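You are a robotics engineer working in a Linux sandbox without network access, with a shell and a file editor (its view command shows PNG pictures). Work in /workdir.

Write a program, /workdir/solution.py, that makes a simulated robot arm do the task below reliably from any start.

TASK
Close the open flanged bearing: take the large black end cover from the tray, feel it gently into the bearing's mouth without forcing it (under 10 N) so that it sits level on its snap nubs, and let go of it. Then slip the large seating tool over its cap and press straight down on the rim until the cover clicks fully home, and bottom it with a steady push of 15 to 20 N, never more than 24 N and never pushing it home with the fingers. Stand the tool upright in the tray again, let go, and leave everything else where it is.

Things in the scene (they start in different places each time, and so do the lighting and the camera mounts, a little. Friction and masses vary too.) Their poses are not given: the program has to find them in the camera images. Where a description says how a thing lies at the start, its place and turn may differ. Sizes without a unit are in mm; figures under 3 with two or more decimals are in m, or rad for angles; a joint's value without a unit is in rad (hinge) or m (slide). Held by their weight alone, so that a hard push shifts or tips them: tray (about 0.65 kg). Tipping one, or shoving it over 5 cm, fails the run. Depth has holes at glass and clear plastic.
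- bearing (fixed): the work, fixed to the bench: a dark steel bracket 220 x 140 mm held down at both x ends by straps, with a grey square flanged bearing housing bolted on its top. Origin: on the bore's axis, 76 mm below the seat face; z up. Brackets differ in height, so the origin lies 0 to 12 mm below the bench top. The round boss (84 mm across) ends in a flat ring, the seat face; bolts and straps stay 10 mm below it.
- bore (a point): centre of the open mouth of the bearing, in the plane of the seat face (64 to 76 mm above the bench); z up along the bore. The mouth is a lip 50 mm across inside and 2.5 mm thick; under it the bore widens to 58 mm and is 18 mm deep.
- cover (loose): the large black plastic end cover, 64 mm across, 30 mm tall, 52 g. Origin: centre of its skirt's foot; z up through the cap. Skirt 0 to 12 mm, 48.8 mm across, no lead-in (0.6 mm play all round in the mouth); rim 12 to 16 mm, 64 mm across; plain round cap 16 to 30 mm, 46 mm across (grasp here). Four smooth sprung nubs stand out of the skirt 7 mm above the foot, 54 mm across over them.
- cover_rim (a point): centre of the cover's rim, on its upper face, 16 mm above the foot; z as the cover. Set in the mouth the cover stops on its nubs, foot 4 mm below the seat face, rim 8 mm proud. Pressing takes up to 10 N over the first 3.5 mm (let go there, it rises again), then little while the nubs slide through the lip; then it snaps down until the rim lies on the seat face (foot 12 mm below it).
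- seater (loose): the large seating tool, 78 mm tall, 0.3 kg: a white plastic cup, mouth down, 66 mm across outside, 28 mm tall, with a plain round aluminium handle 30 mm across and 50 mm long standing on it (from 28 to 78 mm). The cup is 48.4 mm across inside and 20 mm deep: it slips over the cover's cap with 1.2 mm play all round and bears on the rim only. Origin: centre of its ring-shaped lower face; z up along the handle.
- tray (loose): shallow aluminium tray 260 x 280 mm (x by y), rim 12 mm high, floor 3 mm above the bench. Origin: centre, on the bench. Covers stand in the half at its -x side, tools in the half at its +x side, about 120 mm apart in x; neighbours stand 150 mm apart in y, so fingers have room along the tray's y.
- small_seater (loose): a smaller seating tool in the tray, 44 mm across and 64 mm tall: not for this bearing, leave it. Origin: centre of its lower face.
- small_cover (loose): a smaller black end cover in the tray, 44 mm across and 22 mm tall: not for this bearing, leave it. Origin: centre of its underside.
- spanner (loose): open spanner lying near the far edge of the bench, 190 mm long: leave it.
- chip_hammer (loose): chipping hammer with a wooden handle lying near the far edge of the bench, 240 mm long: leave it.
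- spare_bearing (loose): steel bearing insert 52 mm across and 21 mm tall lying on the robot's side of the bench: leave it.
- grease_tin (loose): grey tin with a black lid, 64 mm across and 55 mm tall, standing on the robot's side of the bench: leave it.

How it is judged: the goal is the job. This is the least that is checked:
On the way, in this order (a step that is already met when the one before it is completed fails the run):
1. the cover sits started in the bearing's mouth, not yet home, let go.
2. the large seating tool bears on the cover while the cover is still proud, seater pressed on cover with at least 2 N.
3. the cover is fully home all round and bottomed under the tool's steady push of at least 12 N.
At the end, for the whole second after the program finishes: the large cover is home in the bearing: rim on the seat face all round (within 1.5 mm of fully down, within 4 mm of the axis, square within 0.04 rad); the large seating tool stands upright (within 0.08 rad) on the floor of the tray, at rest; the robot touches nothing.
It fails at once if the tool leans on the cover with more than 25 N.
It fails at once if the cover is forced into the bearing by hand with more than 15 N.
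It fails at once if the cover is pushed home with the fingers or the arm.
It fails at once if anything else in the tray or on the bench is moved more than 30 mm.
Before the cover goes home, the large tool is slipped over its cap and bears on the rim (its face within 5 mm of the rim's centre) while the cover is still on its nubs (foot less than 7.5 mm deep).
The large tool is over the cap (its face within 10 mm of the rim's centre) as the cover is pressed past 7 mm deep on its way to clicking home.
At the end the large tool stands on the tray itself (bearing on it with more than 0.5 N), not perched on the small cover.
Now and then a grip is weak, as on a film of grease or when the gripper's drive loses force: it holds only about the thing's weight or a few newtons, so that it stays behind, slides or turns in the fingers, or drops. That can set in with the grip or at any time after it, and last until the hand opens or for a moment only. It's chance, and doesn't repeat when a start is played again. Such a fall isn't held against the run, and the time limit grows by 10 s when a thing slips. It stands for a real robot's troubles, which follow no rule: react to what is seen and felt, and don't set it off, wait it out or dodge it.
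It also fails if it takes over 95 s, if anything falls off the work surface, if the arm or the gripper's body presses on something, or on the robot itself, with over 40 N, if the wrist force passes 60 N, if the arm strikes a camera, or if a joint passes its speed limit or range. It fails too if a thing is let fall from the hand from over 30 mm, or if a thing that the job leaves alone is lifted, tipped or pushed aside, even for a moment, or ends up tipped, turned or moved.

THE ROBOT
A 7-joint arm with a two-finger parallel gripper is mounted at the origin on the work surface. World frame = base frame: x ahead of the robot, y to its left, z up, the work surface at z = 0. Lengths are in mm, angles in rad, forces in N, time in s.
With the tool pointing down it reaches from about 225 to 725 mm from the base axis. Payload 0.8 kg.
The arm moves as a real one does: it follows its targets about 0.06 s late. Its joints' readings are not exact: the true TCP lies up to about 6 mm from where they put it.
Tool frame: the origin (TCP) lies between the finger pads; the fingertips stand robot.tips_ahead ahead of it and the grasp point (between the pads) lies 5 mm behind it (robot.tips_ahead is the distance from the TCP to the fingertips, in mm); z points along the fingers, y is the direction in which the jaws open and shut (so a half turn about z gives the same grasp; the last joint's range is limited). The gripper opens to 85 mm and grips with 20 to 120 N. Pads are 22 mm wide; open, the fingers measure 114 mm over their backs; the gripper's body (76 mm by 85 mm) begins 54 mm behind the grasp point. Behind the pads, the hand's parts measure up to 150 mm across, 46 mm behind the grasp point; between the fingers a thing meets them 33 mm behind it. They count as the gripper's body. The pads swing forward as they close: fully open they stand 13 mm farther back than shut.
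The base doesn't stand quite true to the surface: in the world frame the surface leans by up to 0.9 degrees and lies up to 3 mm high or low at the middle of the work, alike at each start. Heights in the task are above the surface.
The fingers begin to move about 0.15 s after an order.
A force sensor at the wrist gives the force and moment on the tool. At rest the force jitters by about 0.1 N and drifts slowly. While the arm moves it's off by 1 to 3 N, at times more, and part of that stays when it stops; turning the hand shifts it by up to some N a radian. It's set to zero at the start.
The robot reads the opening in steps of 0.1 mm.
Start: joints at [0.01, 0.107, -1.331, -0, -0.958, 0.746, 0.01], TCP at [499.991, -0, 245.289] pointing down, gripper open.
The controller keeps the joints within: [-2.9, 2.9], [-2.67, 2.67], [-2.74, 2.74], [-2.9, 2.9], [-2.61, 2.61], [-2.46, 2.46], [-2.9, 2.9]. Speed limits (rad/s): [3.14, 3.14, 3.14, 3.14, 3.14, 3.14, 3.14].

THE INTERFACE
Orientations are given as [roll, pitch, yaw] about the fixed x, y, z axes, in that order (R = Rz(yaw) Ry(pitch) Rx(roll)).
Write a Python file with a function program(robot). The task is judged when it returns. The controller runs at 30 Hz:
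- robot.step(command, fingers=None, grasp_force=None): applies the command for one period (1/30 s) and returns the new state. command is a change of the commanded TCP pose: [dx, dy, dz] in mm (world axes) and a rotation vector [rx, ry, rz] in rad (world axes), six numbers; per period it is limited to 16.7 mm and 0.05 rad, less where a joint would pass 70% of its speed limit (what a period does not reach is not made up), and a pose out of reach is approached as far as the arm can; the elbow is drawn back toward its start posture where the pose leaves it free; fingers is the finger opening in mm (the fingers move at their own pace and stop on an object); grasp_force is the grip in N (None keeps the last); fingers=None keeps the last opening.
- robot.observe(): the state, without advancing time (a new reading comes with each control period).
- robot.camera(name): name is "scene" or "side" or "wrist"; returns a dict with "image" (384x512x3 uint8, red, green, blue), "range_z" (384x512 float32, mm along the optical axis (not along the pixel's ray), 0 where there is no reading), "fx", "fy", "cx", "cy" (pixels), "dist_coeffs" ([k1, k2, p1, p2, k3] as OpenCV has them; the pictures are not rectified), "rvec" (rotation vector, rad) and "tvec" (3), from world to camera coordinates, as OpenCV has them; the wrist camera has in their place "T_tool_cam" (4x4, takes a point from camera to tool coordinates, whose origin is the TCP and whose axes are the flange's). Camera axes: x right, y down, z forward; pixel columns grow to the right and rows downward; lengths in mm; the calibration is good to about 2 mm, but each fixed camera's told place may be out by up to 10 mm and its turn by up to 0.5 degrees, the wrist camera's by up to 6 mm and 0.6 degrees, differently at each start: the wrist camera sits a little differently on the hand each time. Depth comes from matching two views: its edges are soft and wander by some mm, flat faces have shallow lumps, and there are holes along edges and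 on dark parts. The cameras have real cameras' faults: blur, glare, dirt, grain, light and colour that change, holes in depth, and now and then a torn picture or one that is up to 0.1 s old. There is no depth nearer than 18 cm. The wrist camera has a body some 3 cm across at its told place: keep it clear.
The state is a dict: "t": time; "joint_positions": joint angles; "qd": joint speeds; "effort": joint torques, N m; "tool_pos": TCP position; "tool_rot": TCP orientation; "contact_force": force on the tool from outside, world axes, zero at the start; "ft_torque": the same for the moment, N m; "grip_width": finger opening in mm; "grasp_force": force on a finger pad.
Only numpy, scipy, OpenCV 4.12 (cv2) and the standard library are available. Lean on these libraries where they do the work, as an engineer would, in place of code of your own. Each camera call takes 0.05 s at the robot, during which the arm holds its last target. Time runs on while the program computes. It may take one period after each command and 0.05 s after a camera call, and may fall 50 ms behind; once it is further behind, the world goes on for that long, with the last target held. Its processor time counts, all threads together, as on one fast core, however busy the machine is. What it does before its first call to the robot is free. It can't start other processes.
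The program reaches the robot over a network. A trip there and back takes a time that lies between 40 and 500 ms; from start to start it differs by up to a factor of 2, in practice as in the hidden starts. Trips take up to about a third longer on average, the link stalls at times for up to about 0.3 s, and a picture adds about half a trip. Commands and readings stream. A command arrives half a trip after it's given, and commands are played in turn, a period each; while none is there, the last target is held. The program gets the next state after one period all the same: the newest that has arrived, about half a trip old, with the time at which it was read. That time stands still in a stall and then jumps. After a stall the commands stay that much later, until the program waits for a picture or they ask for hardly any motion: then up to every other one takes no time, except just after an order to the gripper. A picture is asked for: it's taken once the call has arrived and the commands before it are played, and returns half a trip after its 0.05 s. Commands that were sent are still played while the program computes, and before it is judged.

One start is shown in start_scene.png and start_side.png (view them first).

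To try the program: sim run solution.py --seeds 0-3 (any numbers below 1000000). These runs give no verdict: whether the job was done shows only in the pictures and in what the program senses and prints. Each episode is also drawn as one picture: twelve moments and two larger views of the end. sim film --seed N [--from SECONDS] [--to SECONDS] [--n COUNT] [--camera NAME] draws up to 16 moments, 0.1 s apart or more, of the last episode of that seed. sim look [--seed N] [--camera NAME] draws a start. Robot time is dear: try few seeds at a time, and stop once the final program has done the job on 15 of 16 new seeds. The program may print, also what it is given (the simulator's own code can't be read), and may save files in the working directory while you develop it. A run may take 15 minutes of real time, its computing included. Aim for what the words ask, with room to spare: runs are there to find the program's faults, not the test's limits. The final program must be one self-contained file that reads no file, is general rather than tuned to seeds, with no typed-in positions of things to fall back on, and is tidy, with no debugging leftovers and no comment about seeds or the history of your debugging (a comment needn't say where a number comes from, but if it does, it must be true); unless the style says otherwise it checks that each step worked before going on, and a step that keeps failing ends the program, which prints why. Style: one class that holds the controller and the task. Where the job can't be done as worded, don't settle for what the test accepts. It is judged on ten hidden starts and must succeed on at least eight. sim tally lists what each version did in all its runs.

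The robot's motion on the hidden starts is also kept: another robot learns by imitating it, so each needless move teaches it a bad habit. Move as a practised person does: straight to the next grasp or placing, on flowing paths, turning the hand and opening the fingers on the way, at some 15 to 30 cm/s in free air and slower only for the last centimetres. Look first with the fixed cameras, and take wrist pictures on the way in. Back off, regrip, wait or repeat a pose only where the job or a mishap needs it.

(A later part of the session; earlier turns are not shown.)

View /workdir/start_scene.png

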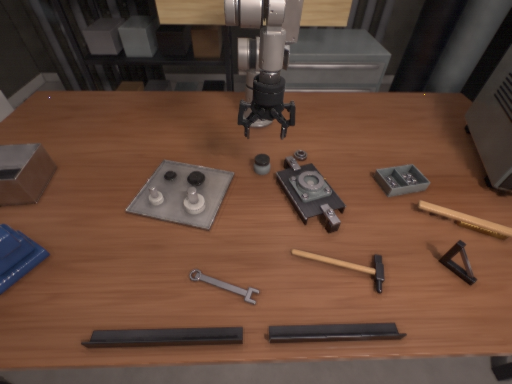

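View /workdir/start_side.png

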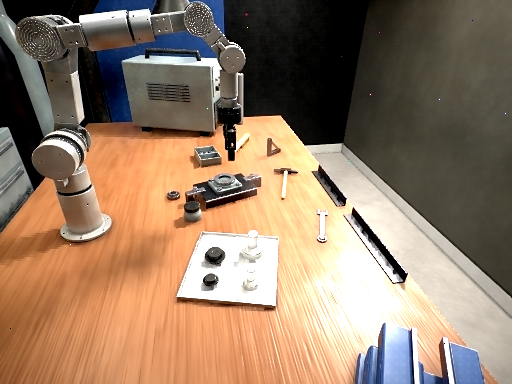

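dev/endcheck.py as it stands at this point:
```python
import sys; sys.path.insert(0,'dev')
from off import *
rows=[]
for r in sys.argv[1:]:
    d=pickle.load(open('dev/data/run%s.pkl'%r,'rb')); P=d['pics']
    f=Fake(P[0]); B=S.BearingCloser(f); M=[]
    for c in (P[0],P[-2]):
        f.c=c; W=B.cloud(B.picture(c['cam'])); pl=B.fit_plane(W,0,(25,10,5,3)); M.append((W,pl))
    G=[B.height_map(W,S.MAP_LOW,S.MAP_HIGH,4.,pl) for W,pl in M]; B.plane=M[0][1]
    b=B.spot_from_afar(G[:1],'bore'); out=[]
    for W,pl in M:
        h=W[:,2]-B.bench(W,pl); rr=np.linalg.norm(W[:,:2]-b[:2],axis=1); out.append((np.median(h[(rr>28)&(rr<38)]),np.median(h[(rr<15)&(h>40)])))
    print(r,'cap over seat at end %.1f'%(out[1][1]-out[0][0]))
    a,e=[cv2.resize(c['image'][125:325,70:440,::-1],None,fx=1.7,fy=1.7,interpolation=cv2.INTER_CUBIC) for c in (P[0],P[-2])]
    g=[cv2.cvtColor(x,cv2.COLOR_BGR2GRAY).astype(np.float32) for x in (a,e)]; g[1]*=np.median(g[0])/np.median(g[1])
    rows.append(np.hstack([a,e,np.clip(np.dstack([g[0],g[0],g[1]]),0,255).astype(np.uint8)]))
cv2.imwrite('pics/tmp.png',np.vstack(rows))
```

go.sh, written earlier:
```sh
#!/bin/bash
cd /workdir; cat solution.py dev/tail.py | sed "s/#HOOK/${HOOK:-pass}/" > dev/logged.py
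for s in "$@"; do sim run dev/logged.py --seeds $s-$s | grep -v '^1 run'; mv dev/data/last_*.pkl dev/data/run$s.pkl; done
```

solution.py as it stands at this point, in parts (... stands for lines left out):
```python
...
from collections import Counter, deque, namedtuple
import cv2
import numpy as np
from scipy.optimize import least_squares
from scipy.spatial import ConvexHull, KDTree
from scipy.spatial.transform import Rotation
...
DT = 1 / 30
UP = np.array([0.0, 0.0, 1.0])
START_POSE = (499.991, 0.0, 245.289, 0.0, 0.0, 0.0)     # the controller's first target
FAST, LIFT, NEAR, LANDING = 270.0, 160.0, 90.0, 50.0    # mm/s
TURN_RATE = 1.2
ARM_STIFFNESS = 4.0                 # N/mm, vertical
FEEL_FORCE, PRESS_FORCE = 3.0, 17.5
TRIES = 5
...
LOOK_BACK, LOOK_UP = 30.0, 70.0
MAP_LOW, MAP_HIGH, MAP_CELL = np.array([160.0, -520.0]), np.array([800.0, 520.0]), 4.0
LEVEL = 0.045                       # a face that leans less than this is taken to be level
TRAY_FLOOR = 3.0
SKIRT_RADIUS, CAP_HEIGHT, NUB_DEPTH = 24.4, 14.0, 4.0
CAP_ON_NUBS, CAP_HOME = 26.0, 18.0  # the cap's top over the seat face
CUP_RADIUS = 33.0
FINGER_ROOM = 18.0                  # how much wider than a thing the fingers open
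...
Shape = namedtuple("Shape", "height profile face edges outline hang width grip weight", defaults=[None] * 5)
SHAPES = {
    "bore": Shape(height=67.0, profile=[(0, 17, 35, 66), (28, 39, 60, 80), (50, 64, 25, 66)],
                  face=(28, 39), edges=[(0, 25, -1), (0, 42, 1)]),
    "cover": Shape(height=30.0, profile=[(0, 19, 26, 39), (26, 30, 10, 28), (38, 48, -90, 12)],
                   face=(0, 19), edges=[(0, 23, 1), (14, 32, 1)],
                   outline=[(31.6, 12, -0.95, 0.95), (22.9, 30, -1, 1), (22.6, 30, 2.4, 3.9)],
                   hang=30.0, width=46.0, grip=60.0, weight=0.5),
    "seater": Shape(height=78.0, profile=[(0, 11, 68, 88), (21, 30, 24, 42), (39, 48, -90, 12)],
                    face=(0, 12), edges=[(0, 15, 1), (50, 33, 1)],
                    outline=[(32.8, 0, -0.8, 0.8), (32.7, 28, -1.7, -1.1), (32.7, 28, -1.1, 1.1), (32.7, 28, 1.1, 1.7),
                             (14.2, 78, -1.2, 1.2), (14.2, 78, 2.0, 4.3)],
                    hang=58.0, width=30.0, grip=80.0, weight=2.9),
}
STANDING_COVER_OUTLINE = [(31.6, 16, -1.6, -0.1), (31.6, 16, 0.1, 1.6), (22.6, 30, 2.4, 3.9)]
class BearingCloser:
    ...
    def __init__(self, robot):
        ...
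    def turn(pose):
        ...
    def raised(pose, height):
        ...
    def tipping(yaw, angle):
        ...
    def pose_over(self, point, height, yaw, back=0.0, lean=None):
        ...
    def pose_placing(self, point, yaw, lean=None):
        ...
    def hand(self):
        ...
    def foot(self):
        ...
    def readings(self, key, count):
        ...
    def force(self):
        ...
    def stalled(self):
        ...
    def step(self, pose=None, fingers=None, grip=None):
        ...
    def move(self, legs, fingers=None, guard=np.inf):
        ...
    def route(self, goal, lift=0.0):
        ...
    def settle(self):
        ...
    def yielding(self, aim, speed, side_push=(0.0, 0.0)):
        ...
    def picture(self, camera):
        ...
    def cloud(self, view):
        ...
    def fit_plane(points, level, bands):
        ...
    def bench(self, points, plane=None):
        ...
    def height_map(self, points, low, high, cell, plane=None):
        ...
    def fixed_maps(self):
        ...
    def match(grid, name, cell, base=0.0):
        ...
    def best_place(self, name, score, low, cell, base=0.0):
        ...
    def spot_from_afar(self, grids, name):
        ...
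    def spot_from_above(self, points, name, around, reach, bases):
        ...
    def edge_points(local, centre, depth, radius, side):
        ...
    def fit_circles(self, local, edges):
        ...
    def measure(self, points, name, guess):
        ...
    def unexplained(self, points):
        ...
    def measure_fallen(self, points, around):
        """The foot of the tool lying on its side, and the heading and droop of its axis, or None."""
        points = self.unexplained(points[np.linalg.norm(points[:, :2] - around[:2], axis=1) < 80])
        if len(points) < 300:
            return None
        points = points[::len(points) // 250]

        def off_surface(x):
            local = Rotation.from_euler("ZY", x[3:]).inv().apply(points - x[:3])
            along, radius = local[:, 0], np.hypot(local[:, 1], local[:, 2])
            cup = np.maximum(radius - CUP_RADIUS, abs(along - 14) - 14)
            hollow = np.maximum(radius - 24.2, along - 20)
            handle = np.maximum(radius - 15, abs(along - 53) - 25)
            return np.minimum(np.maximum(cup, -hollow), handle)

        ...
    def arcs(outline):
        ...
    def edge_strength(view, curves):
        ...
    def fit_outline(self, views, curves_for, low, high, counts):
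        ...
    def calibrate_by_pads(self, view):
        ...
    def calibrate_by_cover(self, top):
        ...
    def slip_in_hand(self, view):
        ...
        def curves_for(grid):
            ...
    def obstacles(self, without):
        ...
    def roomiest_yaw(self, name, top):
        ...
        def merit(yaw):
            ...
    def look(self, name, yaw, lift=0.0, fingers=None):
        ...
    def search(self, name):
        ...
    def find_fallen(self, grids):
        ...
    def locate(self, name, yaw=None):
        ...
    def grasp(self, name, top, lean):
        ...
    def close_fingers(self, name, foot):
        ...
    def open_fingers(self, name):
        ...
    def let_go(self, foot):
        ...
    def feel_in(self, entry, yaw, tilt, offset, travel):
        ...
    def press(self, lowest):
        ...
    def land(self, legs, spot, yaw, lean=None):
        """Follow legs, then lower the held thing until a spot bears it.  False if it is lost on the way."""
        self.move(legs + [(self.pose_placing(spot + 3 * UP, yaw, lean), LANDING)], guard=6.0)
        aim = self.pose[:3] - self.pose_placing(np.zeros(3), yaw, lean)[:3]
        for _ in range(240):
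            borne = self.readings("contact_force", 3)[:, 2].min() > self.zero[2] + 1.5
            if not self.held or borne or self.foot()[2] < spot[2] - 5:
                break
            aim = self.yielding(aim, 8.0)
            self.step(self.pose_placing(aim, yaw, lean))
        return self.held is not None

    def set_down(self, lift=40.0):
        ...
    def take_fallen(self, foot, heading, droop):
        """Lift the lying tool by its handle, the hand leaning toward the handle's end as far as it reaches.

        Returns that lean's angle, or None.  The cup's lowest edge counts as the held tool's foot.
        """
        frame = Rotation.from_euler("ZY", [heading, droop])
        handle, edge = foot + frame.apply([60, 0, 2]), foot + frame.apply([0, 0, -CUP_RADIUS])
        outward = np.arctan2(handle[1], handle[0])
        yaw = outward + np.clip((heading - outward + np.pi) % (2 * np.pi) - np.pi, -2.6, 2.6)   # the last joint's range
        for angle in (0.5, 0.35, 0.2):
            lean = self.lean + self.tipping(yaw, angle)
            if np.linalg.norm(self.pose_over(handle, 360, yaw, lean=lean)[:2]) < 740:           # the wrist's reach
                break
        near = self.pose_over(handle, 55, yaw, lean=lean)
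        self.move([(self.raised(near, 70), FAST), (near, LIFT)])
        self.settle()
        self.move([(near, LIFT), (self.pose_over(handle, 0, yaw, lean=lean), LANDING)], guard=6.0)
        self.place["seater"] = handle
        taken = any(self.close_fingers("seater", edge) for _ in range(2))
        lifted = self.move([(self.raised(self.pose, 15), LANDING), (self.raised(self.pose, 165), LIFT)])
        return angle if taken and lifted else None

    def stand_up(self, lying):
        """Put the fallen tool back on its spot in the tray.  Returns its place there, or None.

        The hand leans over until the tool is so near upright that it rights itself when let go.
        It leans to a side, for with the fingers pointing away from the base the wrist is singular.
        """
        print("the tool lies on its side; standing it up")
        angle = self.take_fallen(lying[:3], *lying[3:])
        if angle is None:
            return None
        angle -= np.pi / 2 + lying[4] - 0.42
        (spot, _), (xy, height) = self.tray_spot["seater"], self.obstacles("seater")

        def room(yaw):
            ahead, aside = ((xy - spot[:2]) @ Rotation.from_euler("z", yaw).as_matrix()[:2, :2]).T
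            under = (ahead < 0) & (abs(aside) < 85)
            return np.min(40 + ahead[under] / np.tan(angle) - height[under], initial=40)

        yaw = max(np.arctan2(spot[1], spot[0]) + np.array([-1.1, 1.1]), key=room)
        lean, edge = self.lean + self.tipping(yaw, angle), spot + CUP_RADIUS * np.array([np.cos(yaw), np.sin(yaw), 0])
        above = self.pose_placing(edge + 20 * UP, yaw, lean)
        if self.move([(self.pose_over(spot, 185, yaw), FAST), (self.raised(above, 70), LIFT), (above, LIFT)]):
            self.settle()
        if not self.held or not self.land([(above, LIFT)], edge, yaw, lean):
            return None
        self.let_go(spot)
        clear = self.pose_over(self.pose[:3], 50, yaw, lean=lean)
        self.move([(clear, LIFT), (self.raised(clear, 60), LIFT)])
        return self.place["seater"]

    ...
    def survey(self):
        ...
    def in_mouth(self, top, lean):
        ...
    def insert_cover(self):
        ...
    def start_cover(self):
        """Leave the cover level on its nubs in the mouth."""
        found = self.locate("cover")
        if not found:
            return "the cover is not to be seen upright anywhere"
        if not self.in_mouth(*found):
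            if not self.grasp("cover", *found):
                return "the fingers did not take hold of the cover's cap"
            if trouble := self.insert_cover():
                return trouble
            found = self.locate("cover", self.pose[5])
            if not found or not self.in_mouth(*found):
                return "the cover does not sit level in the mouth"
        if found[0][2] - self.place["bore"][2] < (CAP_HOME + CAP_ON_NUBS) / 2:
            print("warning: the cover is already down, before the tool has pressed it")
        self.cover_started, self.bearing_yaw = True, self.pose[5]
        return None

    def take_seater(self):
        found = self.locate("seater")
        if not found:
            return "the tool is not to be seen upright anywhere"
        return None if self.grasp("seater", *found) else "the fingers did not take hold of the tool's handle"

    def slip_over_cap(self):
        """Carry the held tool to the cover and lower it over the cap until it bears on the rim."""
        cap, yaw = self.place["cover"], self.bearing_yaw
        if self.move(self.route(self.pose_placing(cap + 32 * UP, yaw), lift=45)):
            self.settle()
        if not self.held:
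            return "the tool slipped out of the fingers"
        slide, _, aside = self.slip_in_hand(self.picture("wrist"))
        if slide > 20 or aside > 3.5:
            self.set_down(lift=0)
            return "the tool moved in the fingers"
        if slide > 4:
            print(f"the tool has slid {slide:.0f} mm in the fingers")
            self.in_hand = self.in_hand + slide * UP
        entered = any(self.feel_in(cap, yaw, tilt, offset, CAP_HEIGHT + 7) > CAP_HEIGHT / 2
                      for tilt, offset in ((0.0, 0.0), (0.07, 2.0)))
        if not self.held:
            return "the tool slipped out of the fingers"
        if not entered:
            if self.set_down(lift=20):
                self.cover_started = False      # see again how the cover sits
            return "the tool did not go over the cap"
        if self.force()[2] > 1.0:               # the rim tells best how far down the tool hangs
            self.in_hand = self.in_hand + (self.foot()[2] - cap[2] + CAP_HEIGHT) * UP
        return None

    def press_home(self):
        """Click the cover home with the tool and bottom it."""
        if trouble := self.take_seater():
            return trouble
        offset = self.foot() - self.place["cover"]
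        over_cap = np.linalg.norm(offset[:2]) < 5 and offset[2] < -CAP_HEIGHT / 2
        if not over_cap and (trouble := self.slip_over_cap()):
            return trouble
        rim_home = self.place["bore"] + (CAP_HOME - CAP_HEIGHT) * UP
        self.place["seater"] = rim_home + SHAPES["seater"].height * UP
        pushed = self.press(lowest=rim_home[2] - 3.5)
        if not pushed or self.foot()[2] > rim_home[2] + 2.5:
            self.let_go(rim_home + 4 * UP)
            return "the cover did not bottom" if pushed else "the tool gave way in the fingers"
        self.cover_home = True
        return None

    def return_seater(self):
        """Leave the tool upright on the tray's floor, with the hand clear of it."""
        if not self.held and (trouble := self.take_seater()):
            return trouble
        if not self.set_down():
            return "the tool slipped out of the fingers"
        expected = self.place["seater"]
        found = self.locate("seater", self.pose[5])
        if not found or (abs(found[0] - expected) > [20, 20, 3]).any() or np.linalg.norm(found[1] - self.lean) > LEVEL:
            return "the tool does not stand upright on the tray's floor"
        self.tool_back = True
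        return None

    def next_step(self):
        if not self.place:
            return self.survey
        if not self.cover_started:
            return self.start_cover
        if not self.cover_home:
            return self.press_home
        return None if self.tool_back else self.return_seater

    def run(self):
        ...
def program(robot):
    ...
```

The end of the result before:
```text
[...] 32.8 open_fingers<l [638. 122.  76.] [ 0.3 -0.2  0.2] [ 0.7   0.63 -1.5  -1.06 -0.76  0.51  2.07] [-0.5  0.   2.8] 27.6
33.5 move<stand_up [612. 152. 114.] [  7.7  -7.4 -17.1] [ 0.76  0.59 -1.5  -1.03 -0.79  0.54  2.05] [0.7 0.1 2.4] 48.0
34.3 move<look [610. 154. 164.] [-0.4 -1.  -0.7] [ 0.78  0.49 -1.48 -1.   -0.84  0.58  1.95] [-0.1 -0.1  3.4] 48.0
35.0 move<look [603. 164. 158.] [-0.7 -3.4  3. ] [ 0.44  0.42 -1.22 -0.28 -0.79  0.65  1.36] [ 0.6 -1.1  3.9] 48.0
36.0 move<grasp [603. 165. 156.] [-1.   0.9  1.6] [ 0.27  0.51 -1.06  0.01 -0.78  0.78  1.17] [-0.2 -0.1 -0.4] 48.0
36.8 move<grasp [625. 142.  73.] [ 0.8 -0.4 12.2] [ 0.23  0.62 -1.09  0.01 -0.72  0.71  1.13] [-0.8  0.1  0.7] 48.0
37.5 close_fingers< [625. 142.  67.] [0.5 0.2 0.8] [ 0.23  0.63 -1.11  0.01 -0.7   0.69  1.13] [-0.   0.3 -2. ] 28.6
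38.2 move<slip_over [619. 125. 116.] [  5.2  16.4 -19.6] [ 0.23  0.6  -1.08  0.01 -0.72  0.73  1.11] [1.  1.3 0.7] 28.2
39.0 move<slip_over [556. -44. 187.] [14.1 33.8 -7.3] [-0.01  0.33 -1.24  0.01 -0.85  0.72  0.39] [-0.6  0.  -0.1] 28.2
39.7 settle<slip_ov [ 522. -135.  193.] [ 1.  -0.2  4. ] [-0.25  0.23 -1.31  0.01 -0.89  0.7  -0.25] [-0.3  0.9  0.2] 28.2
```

```bash
cd /workdir; python3 - <<'EOF'
s=open('solution.py').read()
def rep(a,b,n=1):
    global s
    assert s.count(a)==n,(a,s.count(a)); s=s.replace(a,b)
rep("spot[2] - 5:","spot[2] - 12:")
a=s.index('    def take_seater('); b=s.index('    def slip_over_cap(')
s=s[:a]+s[b:]
rep('''        if trouble := self.take_seater():
            return trouble
''','''        found = self.locate("seater")
        if not found:
            return "the tool is not to be seen upright anywhere"
        if not self.grasp("seater", *found):
            return "the fingers did not take hold of the tool's handle"
''')
a=s.index('    def return_seater('); b=s.index('    def next_step(')
s=s[:a]+'''    def in_tray(self, top, lean):
        """Whether the tool, as measured, stands upright on the tray's floor near its own spot."""
        offset = top - self.tray_spot["seater"][0] - SHAPES["seater"].height * UP
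        return np.linalg.norm(offset[:2]) < 30 and abs(offset[2]) < 3 and np.linalg.norm(lean - self.lean) < LEVEL

    def return_seater(self):
        """Leave the tool upright in the tray, with the hand clear of it."""
        if not self.held:
            found = self.locate("seater")
            if not found:
                return "the tool is not to be seen upright anywhere"
            if not self.in_tray(*found) and not self.grasp("seater", *found):
                return "the fingers did not take hold of the tool's handle"
        if self.held:
            if not self.set_down():
                return "the tool slipped out of the fingers"
            found = self.locate("seater", self.pose[5])
            if not found or not self.in_tray(*found):
                return "the tool does not stand upright on the tray's floor"
        self.tool_back = True
        return None

'''+s[b:]
open('solution.py','w').write(s)
EOF
python3 dev/endcheck.py 2 7; sim film --seed 7 --from 22 --to 36 --n 12 --camera scene
```

View /workdir/pics/tmp.png

```text
2 cap over seat at end 18.7
7 cap over seat at end 18.4
picture: /workdir/pics/part_2_7.png
```

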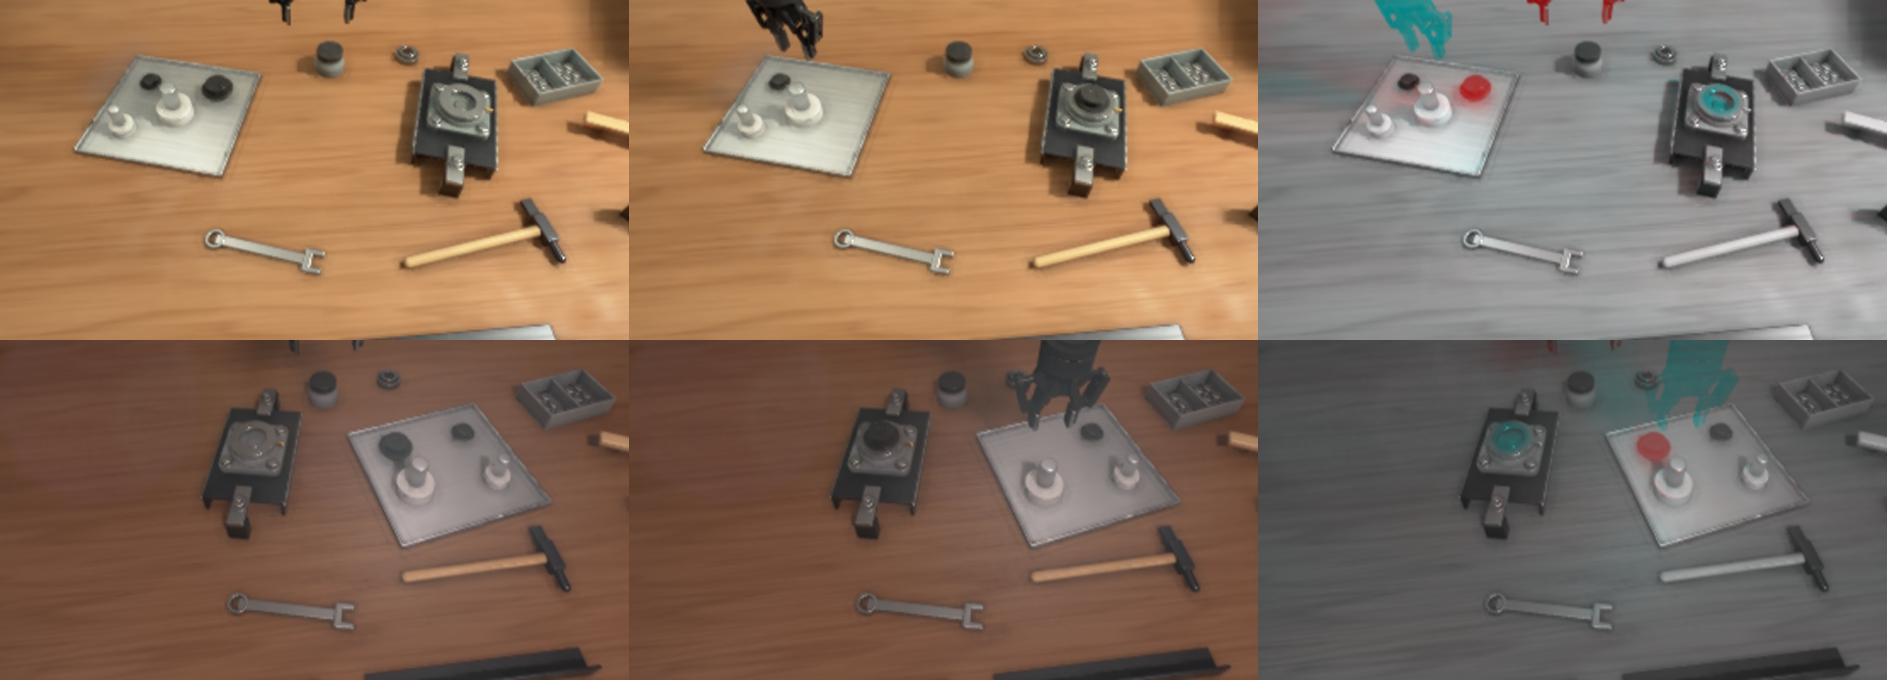

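```bash
cd /workdir; python3 - <<'EOF'
s=open('solution.py').read()
def rep(a,b,n=1):
    global s
    assert s.count(a)==n,(a,s.count(a)); s=s.replace(a,b)
rep('''        for angle in (0.5, 0.35, 0.2):
''','''        xy, height = self.obstacles("seater")
        crowded = np.any((height > 50) & (np.linalg.norm(xy - (handle + frame.apply([80, 0, 0]))[:2], axis=1) < 70))
        for angle in (0.2,) if crowded else (0.5, 0.35, 0.2):
''')
rep("toward the handle's end as far as it reaches.","toward the handle's end as far as it can.")
open('solution.py','w').write(s)
EOF
awk 'length>120' solution.py
( HOOK="spy.drops=[('seater',130,True)]" dev/go.sh 2 9; HOOK="spy.drops=[('seater',-1,True)]" dev/go.sh 10 ) | grep -v -E "fit_circ|in_mouth|feel_in"; python3 dev/endcheck.py 2 9 10
```

View /workdir/pics/tmp.png

```text
seed 2: ran (40.9 s, 0.6 s of it while the program computed)
  peaks (forces smoothed over 0.04 s; joint_speed as a share of its limit): {'wrist_N': 13.78, 'joint_speed': 0.2}
  printed:
       7.3 slip_in_hand 1.04 0.02 0.73
       20.4 slip_in_hand -0.01 0.0 0.14
       27.2 press [1.03 0.47 3.85] [-2.94 -2.53 16.51]
       DROP 28.275 [527.1  135.38 188.63]
    return_seater: the tool slipped out of the fingers; trying again
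    done: the cover is home and the tool stands in the tray
seed 2 drawn, picture: /workdir/pics/film_39_2.png
seed 9: ran (49.62 s, 0.62 s of it while the program computed)
  peaks (forces smoothed over 0.04 s; joint_speed as a share of its limit): {'wrist_N': 15.01, 'joint_speed': 0.41}
  printed:
       7.5 slip_in_hand 0.32 0.03 0.78
       19.2 slip_in_hand -0.07 0.0 0.29
       25.6 press [ 0.08 -0.72  4.45] [-4.52  2.51 17.51]
       DROP 26.7917 [ 534.6  -121.28  176.83]
    return_seater: the tool slipped out of the fingers; trying again
       31.4 find_fallen [ 653.25 -107.33   45.73    4.33    0.35]
    the tool lies on its side; standing it up
       45.9 stand_up [657.08  53.42  87.79]
    done: the cover is home and the tool stands in the tray
seed 9 drawn, picture: /workdir/pics/film_40_9.png
seed 10: ran (35.98 s, 0.39 s of it while the program computed)
  peaks (forces smoothed over 0.04 s; joint_speed as a share of its limit): {'wrist_N': 14.43, 'joint_speed': 0.23}
  printed:
       6.7 slip_in_hand 1.4 0.0 1.03
       18.4 slip_in_hand 1.89 0.0 0.44
       24.8 press [0.68 0.41 4.26] [-3.3  -1.83 16.97]
       DROP 24.8 [516.   227.87 137.36]
    return_seater: the tool slipped out of the fingers; trying again
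    done: the cover is home and the tool stands in the tray
seed 10 drawn, picture: /workdir/pics/film_41_10.png
2 cap over seat at end 18.9
9 cap over seat at end 18.6
10 cap over seat at end 17.8
```

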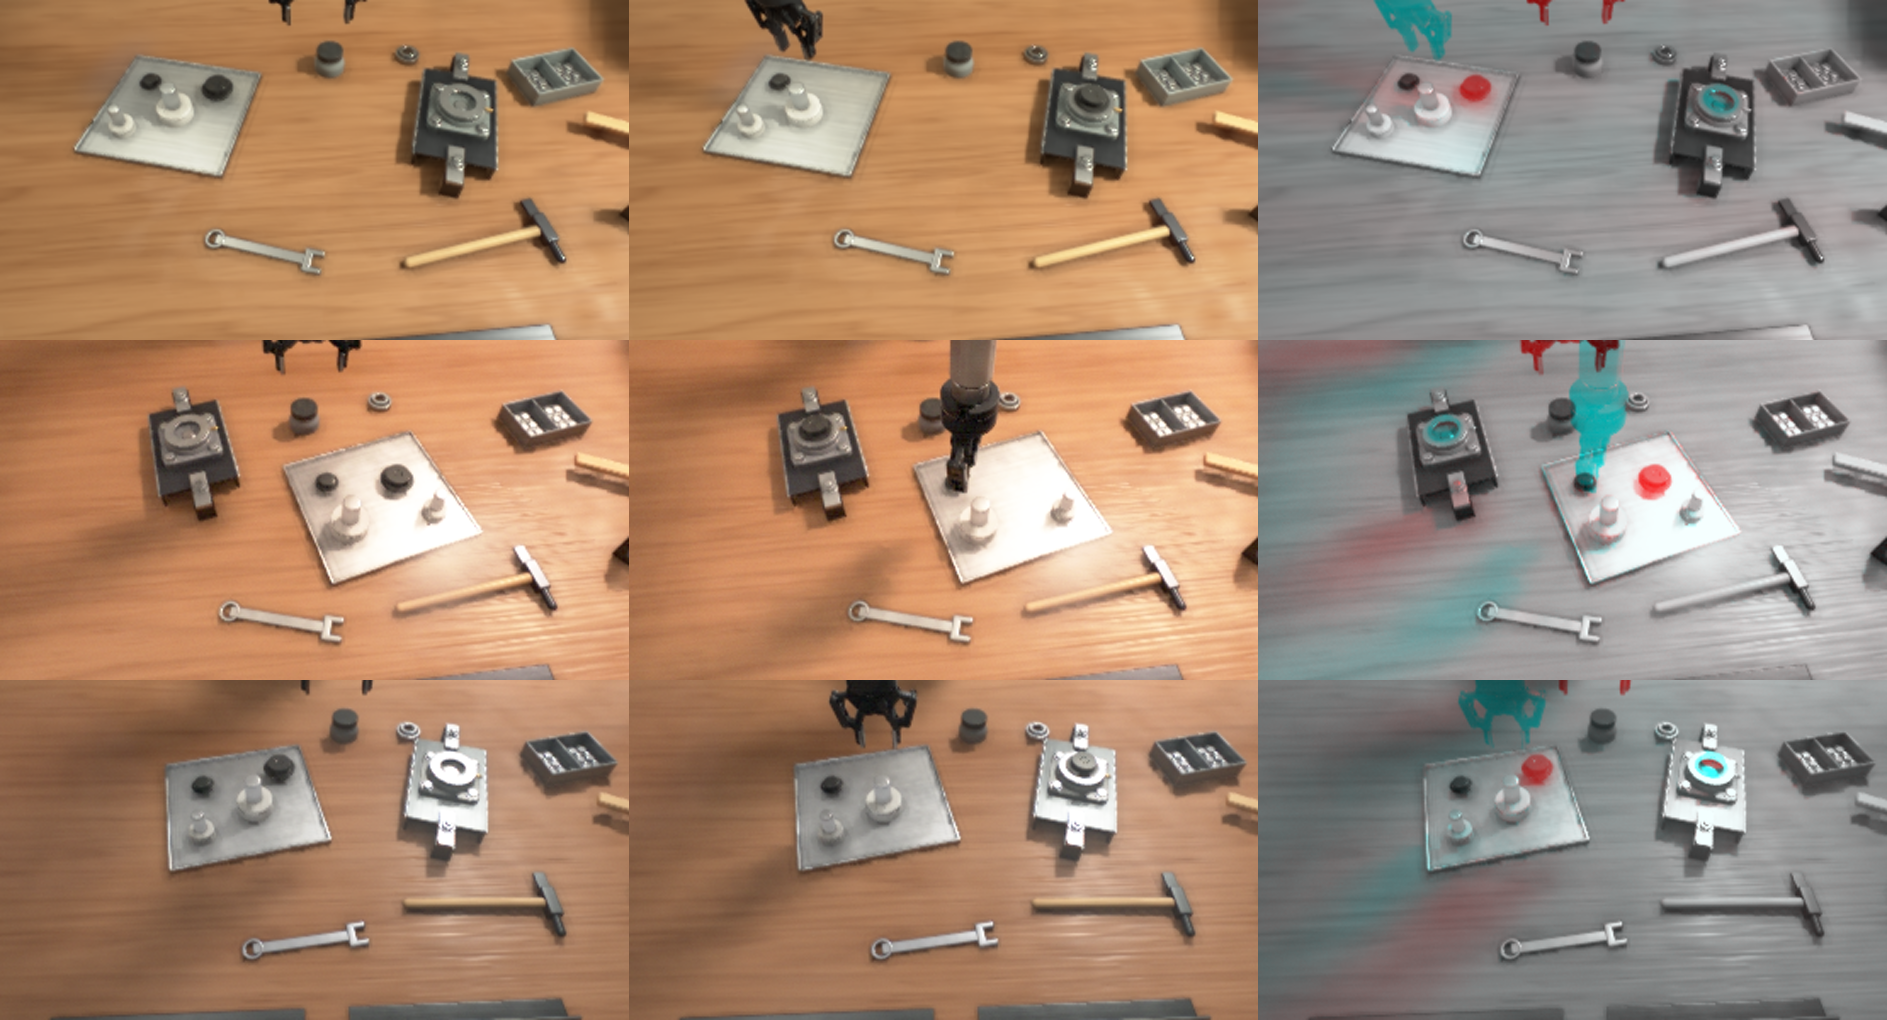

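```bash
cd /workdir; python3 - <<'EOF'
s=open('solution.py').read()
def rep(a,b,n=1):
    global s
    assert s.count(a)==n,(a,s.count(a)); s=s.replace(a,b)
rep('''        if found[0][2] - self.place["bore"][2] < (CAP_HOME + CAP_ON_NUBS) / 2:
            print("warning: the cover is already down, before the tool has pressed it")
''','''        proud = found[0][2] - self.place["bore"][2] - CAP_HOME
        if proud > (CAP_ON_NUBS - CAP_HOME) / 2:
            print(f"the cover sits on its nubs, {proud:.1f} mm proud")
        else:
            print("warning: the cover is already down, before the tool has pressed it")
''')
rep('''        if not pushed or self.foot()[2] > rim_home[2] + 2.5:
''','''        proud = self.foot()[2] - rim_home[2]
        if not pushed or proud > 2.5:
''')
rep('''        self.cover_home = True
''','''        print(f"the cover is bottomed with {self.force()[2]:.1f} N, {proud:.1f} mm proud by the tool's travel")
        self.cover_home = True
''')
rep('''        angle -= np.pi / 2 + lying[4] - 0.42
''','''        angle -= np.pi / 2 + lying[4] - 0.42        # leaves the tool 0.42 from upright
''')
rep('''        def off_surface(x):
''','''        def off_surface(x):     # each point's distance from a hollow cup with a handle on it
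''')
open('solution.py','w').write(s)
EOF
awk 'length>120' solution.py; wc -l solution.py; sed -n '500,720p' solution.py
```

```bash
cd /workdir; md5sum solution.py; sim run solution.py --seeds 1000-1003; sim run solution.py --seeds 1004-1007
```

```text
907 solution.py

        return max(np.linspace(-1.5, 1.5, 31), key=merit)

    def look(self, name, yaw, lift=0.0, fingers=None):
        """Go to see a thing with the wrist camera.  Returns its place and lean or None, and the view."""
        guess = self.place[name]
        goal = self.pose_over(guess, LOOK_UP + (self.in_hand[2] if self.held else 0.0), yaw, LOOK_BACK)
        if np.linalg.norm(goal[:3] - self.pose[:3]) > 8 or abs(yaw - self.pose[5]) > 0.05:
            if not self.move(self.route(goal, lift), fingers):
                return None, None
            self.settle()
        for _ in range(3):
            view = self.picture("wrist")
            if len(self.pad_views) < 2 and view["opening"] > 84:
                self.calibrate_by_pads(view)
            found = self.measure(self.cloud(view), name, guess)
            if found:
                break
        return found, view

    def search(self, name):
        """Look for a lost thing from higher up, and failing that with the fixed cameras."""
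        around = np.r_[self.last_seen[:2], self.bench(self.last_seen)]
        self.move(self.route(self.pose_over(around, 175 + SHAPES[name].height, self.pose[5], LOOK_BACK)), 85)
        self.settle()
        place = self.spot_from_above(self.cloud(self.picture("wrist")), name, around, 180, np.arange(0, 90, 6))
        if place is None:
            grids, _ = self.fixed_maps()
            place = self.spot_from_afar(grids, name)
            if place is None and name == "seater" and (lying := self.find_fallen(grids)) is not None:
                place = self.stand_up(lying)
        return place

    def find_fallen(self, grids):
        """Go to see what has newly come to lie on the bench.  Returns the tool's pose once it lies still."""
        cells = np.indices(grids[0].shape).reshape(2, -1).T
        xy = MAP_LOW + (cells + 0.5) * MAP_CELL
        points = self.unexplained(np.c_[xy, self.bench(xy) + cv2.medianBlur(np.maximum(*grids), 3).ravel()])
        if len(points) < 40:
            return None
        around = points[KDTree(points[:, :2]).query_ball_point(points[:, :2], 40, return_length=True).argmax()]
        around[2] = self.bench(around)
        self.move(self.route(self.pose_over(around, 160, self.pose[5], LOOK_BACK)),
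                  SHAPES["seater"].width + FINGER_ROOM)
        before = None
        for _ in range(8):
            self.settle()
            lying = self.measure_fallen(self.cloud(self.picture("wrist")), around)
            if lying is not None and before is not None and np.linalg.norm(lying[:3] - before[:3]) < 1.5:
                return lying
            before = lying
        return None

    def locate(self, name, yaw=None):
        """Bring the open hand over a thing, turned to grasp it.  Returns its place and lean, or None."""
        if self.place[name] is None:
            self.place[name] = self.search(name)
        guess, shape = self.place[name], SHAPES[name]
        if guess is None:
            return None
        between_fingers = np.linalg.norm(self.pose[:3] - guess) < 45
        found, _ = self.look(name, self.roomiest_yaw(name, guess) if yaw is None else yaw,
                             lift=shape.height - shape.hang + 20 if between_fingers else 0.0,
                             fingers=shape.width + FINGER_ROOM if len(self.pad_views) > 1 else 85)
        self.place[name], self.last_seen = found[0] if found else None, guess
        return found

    # ------------------------------------------------------------------ handling

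    def grasp(self, name, top, lean):
        """Come down from the look and take hold of a thing.  False if the fingers do not hold it."""
        shape, yaw = SHAPES[name], self.pose[5]
        self.move([(self.pose_over(top, 22, yaw, lean=lean), FAST),
                   (self.pose_over(top, shape.hang - shape.height, yaw, lean=lean), NEAR)], shape.width + FINGER_ROOM)
        if name == "cover" and self.camera_drift is None:
            self.settle()
            self.calibrate_by_cover(top)
        foot = self.pose_over(top, -shape.height, yaw, lean=lean)[:3]
        self.tray_spot.setdefault(name, (foot, yaw))
        return any(self.close_fingers(name, foot) for _ in range(2))

    def close_fingers(self, name, foot):
        """Close on a thing and note where its foot is in the hand.  Opens again on a miss or a weak grip."""
        shape = SHAPES[name]
        for count in range(45):
            self.step(fingers=max(shape.width + FINGER_ROOM - 3 * (count + 1), shape.width - 12), grip=shape.grip)
            rotation, tcp = self.hand()
            offset, width = rotation.inv().apply(foot - tcp), self.state["grip_width"]
            if count == 0 or width > shape.width:
                ahead = offset[0]       # once the pads touch it, the thing moves with the hand
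            if width < shape.width - 0.7 and np.ptp(self.readings("grip_width", 3)) < 0.2 and not self.stalled():
                break
        if not shape.width - 5 < width < shape.width + 1 or self.state["grasp_force"] < shape.grip / 3:
            print(f"no firm grip on the {name}")
            self.open_fingers(name)
            return False
        self.held, self.in_hand = name, np.array([ahead, 0, offset[2]])
        self.zero = self.zero - shape.weight * UP
        return True

    def open_fingers(self, name):
        for _ in range(30):
            self.step(fingers=SHAPES[name].width + FINGER_ROOM)
            if self.state["grip_width"] > SHAPES[name].width + 5:
                return

    def let_go(self, foot):
        """Release the held thing, which stands with its foot at a point."""
        name, self.held = self.held, None
        if name:
            self.place[name] = foot + SHAPES[name].height * UP
            self.open_fingers(name)

    def feel_in(self, entry, yaw, tilt, offset, travel):
        """Feel the held thing into, or over, a round mate, at most travel deep.  Returns the depth reached.

        If it is tilted, its low side passes the mate's edge first and guides the rest.  It starts
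        offset along the hand's x axis, so that the low side is clear, is drawn the other way if it
        catches, and is set upright once it has entered.
        """
        ahead = np.array([np.cos(yaw), np.sin(yaw), 0])
        tipping, dip = self.tipping(yaw, tilt), tilt * SKIRT_RADIUS
        aim = entry + offset * ahead + (dip + 2.5) * UP
        start = self.pose_placing(aim, yaw, self.lean + tipping)
        over = self.raised(start, np.clip(self.pose[2] - start[2], 0, 16))
        if not self.held or not self.move([(over, FAST), (start, LANDING)], guard=5.0):
            return -np.inf
        righted, caught, resting = 0.0 if tilt else 1.0, 0, 0
        for _ in range(210):
            depth, load = entry[2] - self.foot()[2], self.force()[2]
            resting = resting + 1 if righted == 1 and load > 1.5 else 0
            if resting >= 6 or righted == 1 and depth > travel - 0.5 or not self.held:
                break
            entered = depth > dip + 0.5
            caught += not entered and load > 1.3
            if righted < 1 and (righted or entered or caught > 45):
                righted = min(1.0, righted + 1 / 16)
                if not caught:
                    aim = aim - offset * ahead / 16
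            push = -1.5 * np.sign(offset) * ahead[:2] * (caught > 0 and not righted)
            aim = self.yielding(aim, 14.0 if entered and depth < travel - 11 else 4.5, push)
            aim[2] = max(aim[2], entry[2] - travel)
            self.step(self.pose_placing(aim, yaw, self.lean + tipping * np.cos(righted * np.pi / 2) ** 2))
        return depth

    def press(self, lowest):
        """Press straight down until the force has stood in its band for a second.

        False if the tool seems to pass lowest, for then it is sliding in the fingers.
        """
        unplayed, steady = deque(maxlen=7), 0       # steps that do not show in the force yet
        for _ in range(240):
            load, sink = self.force()[2], 0.0
            if not self.stalled():
                to_go = (PRESS_FORCE - load) / ARM_STIFFNESS - sum(unplayed)
                sink = float(np.clip(0.35 * to_go, -18 * DT, 8 * DT))
                unplayed.append(sink)
                steady = steady + 1 if abs(load - PRESS_FORCE) < 2 else 0
            self.step(self.raised(self.pose, -sink))
            if not self.held or self.foot()[2] < lowest:
                return False
            if steady * DT > 1.0:
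                return True
        return False

    def land(self, legs, spot, yaw, lean=None):
        """Follow legs, then lower the held thing until a spot bears it.  False if it is lost on the way."""
        self.move(legs + [(self.pose_placing(spot + 3 * UP, yaw, lean), LANDING)], guard=6.0)
        aim = self.pose[:3] - self.pose_placing(np.zeros(3), yaw, lean)[:3]
        for _ in range(240):
            borne = self.readings("contact_force", 3)[:, 2].min() > self.zero[2] + 1.5
            if not self.held or borne or self.foot()[2] < spot[2] - 12:
                break
            aim = self.yielding(aim, 8.0)
            self.step(self.pose_placing(aim, yaw, lean))
        return self.held is not None

    def set_down(self, lift=40.0):
        """Stand the held thing on its own spot in the tray and let go.  False if it is lost on the way."""
        if not self.held:
            return False
        spot, yaw = self.tray_spot[self.held]
        landed = self.land(self.route(self.pose_placing(spot + 32 * UP, yaw), lift), spot, yaw)
        self.let_go(spot)
        return landed

    def take_fallen(self, foot, heading, droop):
        """Lift the lying tool by its handle, the hand leaning toward the handle's end as far as it can.

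        Returns that lean's angle, or None.  The cup's lowest edge counts as the held tool's foot.
        """
        frame = Rotation.from_euler("ZY", [heading, droop])
        handle, edge = foot + frame.apply([60, 0, 2]), foot + frame.apply([0, 0, -CUP_RADIUS])
        outward = np.arctan2(handle[1], handle[0])
        yaw = outward + np.clip((heading - outward + np.pi) % (2 * np.pi) - np.pi, -2.6, 2.6)   # the last joint's range
        xy, height = self.obstacles("seater")
        crowded = np.any((height > 50) & (np.linalg.norm(xy - (handle + frame.apply([80, 0, 0]))[:2], axis=1) < 70))
        for angle in (0.2,) if crowded else (0.5, 0.35, 0.2):
            lean = self.lean + self.tipping(yaw, angle)
            if np.linalg.norm(self.pose_over(handle, 360, yaw, lean=lean)[:2]) < 740:           # the wrist's reach
                break
        near = self.pose_over(handle, 55, yaw, lean=lean)
        self.move([(self.raised(near, 70), FAST), (near, LIFT)])
        self.settle()
        self.move([(near, LIFT), (self.pose_over(handle, 0, yaw, lean=lean), LANDING)], guard=6.0)
        self.place["seater"] = handle
        taken = any(self.close_fingers("seater", edge) for _ in range(2))
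        lifted = self.move([(self.raised(self.pose, 15), LANDING), (self.raised(self.pose, 165), LIFT)])
        return angle if taken and lifted else None

    def stand_up(self, lying):
        """Put the fallen tool back on its spot in the tray.  Returns its place there, or None.

        The hand leans over until the tool is so near upright that it rights itself when let go.
        It leans to a side, for with the fingers pointing away from the base the wrist is singular.
        """
        print("the tool lies on its side; standing it up")
        angle = self.take_fallen(lying[:3], *lying[3:])
        if angle is None:
            return None
        angle -= np.pi / 2 + lying[4] - 0.42        # leaves the tool 0.42 from upright
```

```text
1397ac2394702cf6122970e2690cf658  solution.py
seed 1000: ran (34.77 s, 0.23 s of it while the program computed)
  peaks (forces smoothed over 0.04 s; joint_speed as a share of its limit): {'wrist_N': 15.05, 'joint_speed': 0.19}
  printed:
    the cover sits on its nubs, 8.0 mm proud
    the tool has slid 8 mm in the fingers
    the cover is bottomed with 17.2 N, 0.5 mm proud by the tool's travel
    done: the cover is home and the tool stands in the tray
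seed 1001: ran (33.58 s, 0.42 s of it while the program computed)
  peaks (forces smoothed over 0.04 s; joint_speed as a share of its limit): {'wrist_N': 15.51, 'joint_speed': 0.24}
  printed:
    the cover sits on its nubs, 7.9 mm proud
    the cover is bottomed with 17.7 N, 0.5 mm proud by the tool's travel
    done: the cover is home and the tool stands in the tray
seed 1002: ran (33.02 s, 0.34 s of it while the program computed)
  peaks (forces smoothed over 0.04 s; joint_speed as a share of its limit): {'wrist_N': 14.64, 'joint_speed': 0.34}
  printed:
    survey: the fixed cameras do not show the seater; trying again
    the cover sits on its nubs, 7.6 mm proud
    the cover is bottomed with 17.4 N, 0.1 mm proud by the tool's travel
    done: the cover is home and the tool stands in the tray
seed 1003: ran (34.02 s, 0.32 s of it while the program computed)
  peaks (forces smoothed over 0.04 s; joint_speed as a share of its limit): {'wrist_N': 14.75, 'joint_speed': 0.21}
  printed:
    the cover sits on its nubs, 7.6 mm proud
    the cover is bottomed with 17.2 N, 0.2 mm proud by the tool's travel
    done: the cover is home and the tool stands in the tray
seed 1000 drawn, picture: /workdir/pics/film_45_1000.png
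seed 1001 drawn, picture: /workdir/pics/film_45_1001.png
seed 1002 drawn, picture: /workdir/pics/film_45_1002.png
seed 1003 drawn, picture: /workdir/pics/film_45_1003.png
4 run
seed 1004: ran (49.45 s, 0.53 s of it while the program computed)
  peaks (forces smoothed over 0.04 s; joint_speed as a share of its limit): {'wrist_N': 14.45, 'joint_speed': 0.2}
  printed:
    start_cover: the cover did not enter the mouth; trying again
    the cover sits on its nubs, 7.8 mm proud
    the cover is bottomed with 17.2 N, 0.5 mm proud by the tool's travel
    done: the cover is home and the tool stands in the tray
seed 1005: ran (32.14 s, 0.4 s of it while the program computed)
  peaks (forces smoothed over 0.04 s; joint_speed as a share of its limit): {'wrist_N': 14.86, 'joint_speed': 0.22}
  printed:
    the cover sits on its nubs, 7.4 mm proud
    the cover is bottomed with 17.2 N, -0.0 mm proud by the tool's travel
    done: the cover is home and the tool stands in the tray
seed 1006: ran (32.03 s, 0.36 s of it while the program computed)
  peaks (forces smoothed over 0.04 s; joint_speed as a share of its limit): {'wrist_N': 14.01, 'joint_speed': 0.2}
  printed:
    the cover sits on its nubs, 7.8 mm proud
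    the cover is bottomed with 17.4 N, 0.4 mm proud by the tool's travel
    done: the cover is home and the tool stands in the tray
seed 1007: ran (32.47 s, 0.47 s of it while the program computed)
  peaks (forces smoothed over 0.04 s; joint_speed as a share of its limit): {'wrist_N': 14.21, 'joint_speed': 0.19}
  printed:
    the cover sits on its nubs, 7.6 mm proud
    the cover is bottomed with 17.2 N, 0.1 mm proud by the tool's travel
    done: the cover is home and the tool stands in the tray
seed 1004 drawn, picture: /workdir/pics/film_49_1004.png
seed 1005 drawn, picture: /workdir/pics/film_49_1005.png
seed 1006 drawn, picture: /workdir/pics/film_49_1006.png
seed 1007 drawn, picture: /workdir/pics/film_49_1007.png
4 run
```

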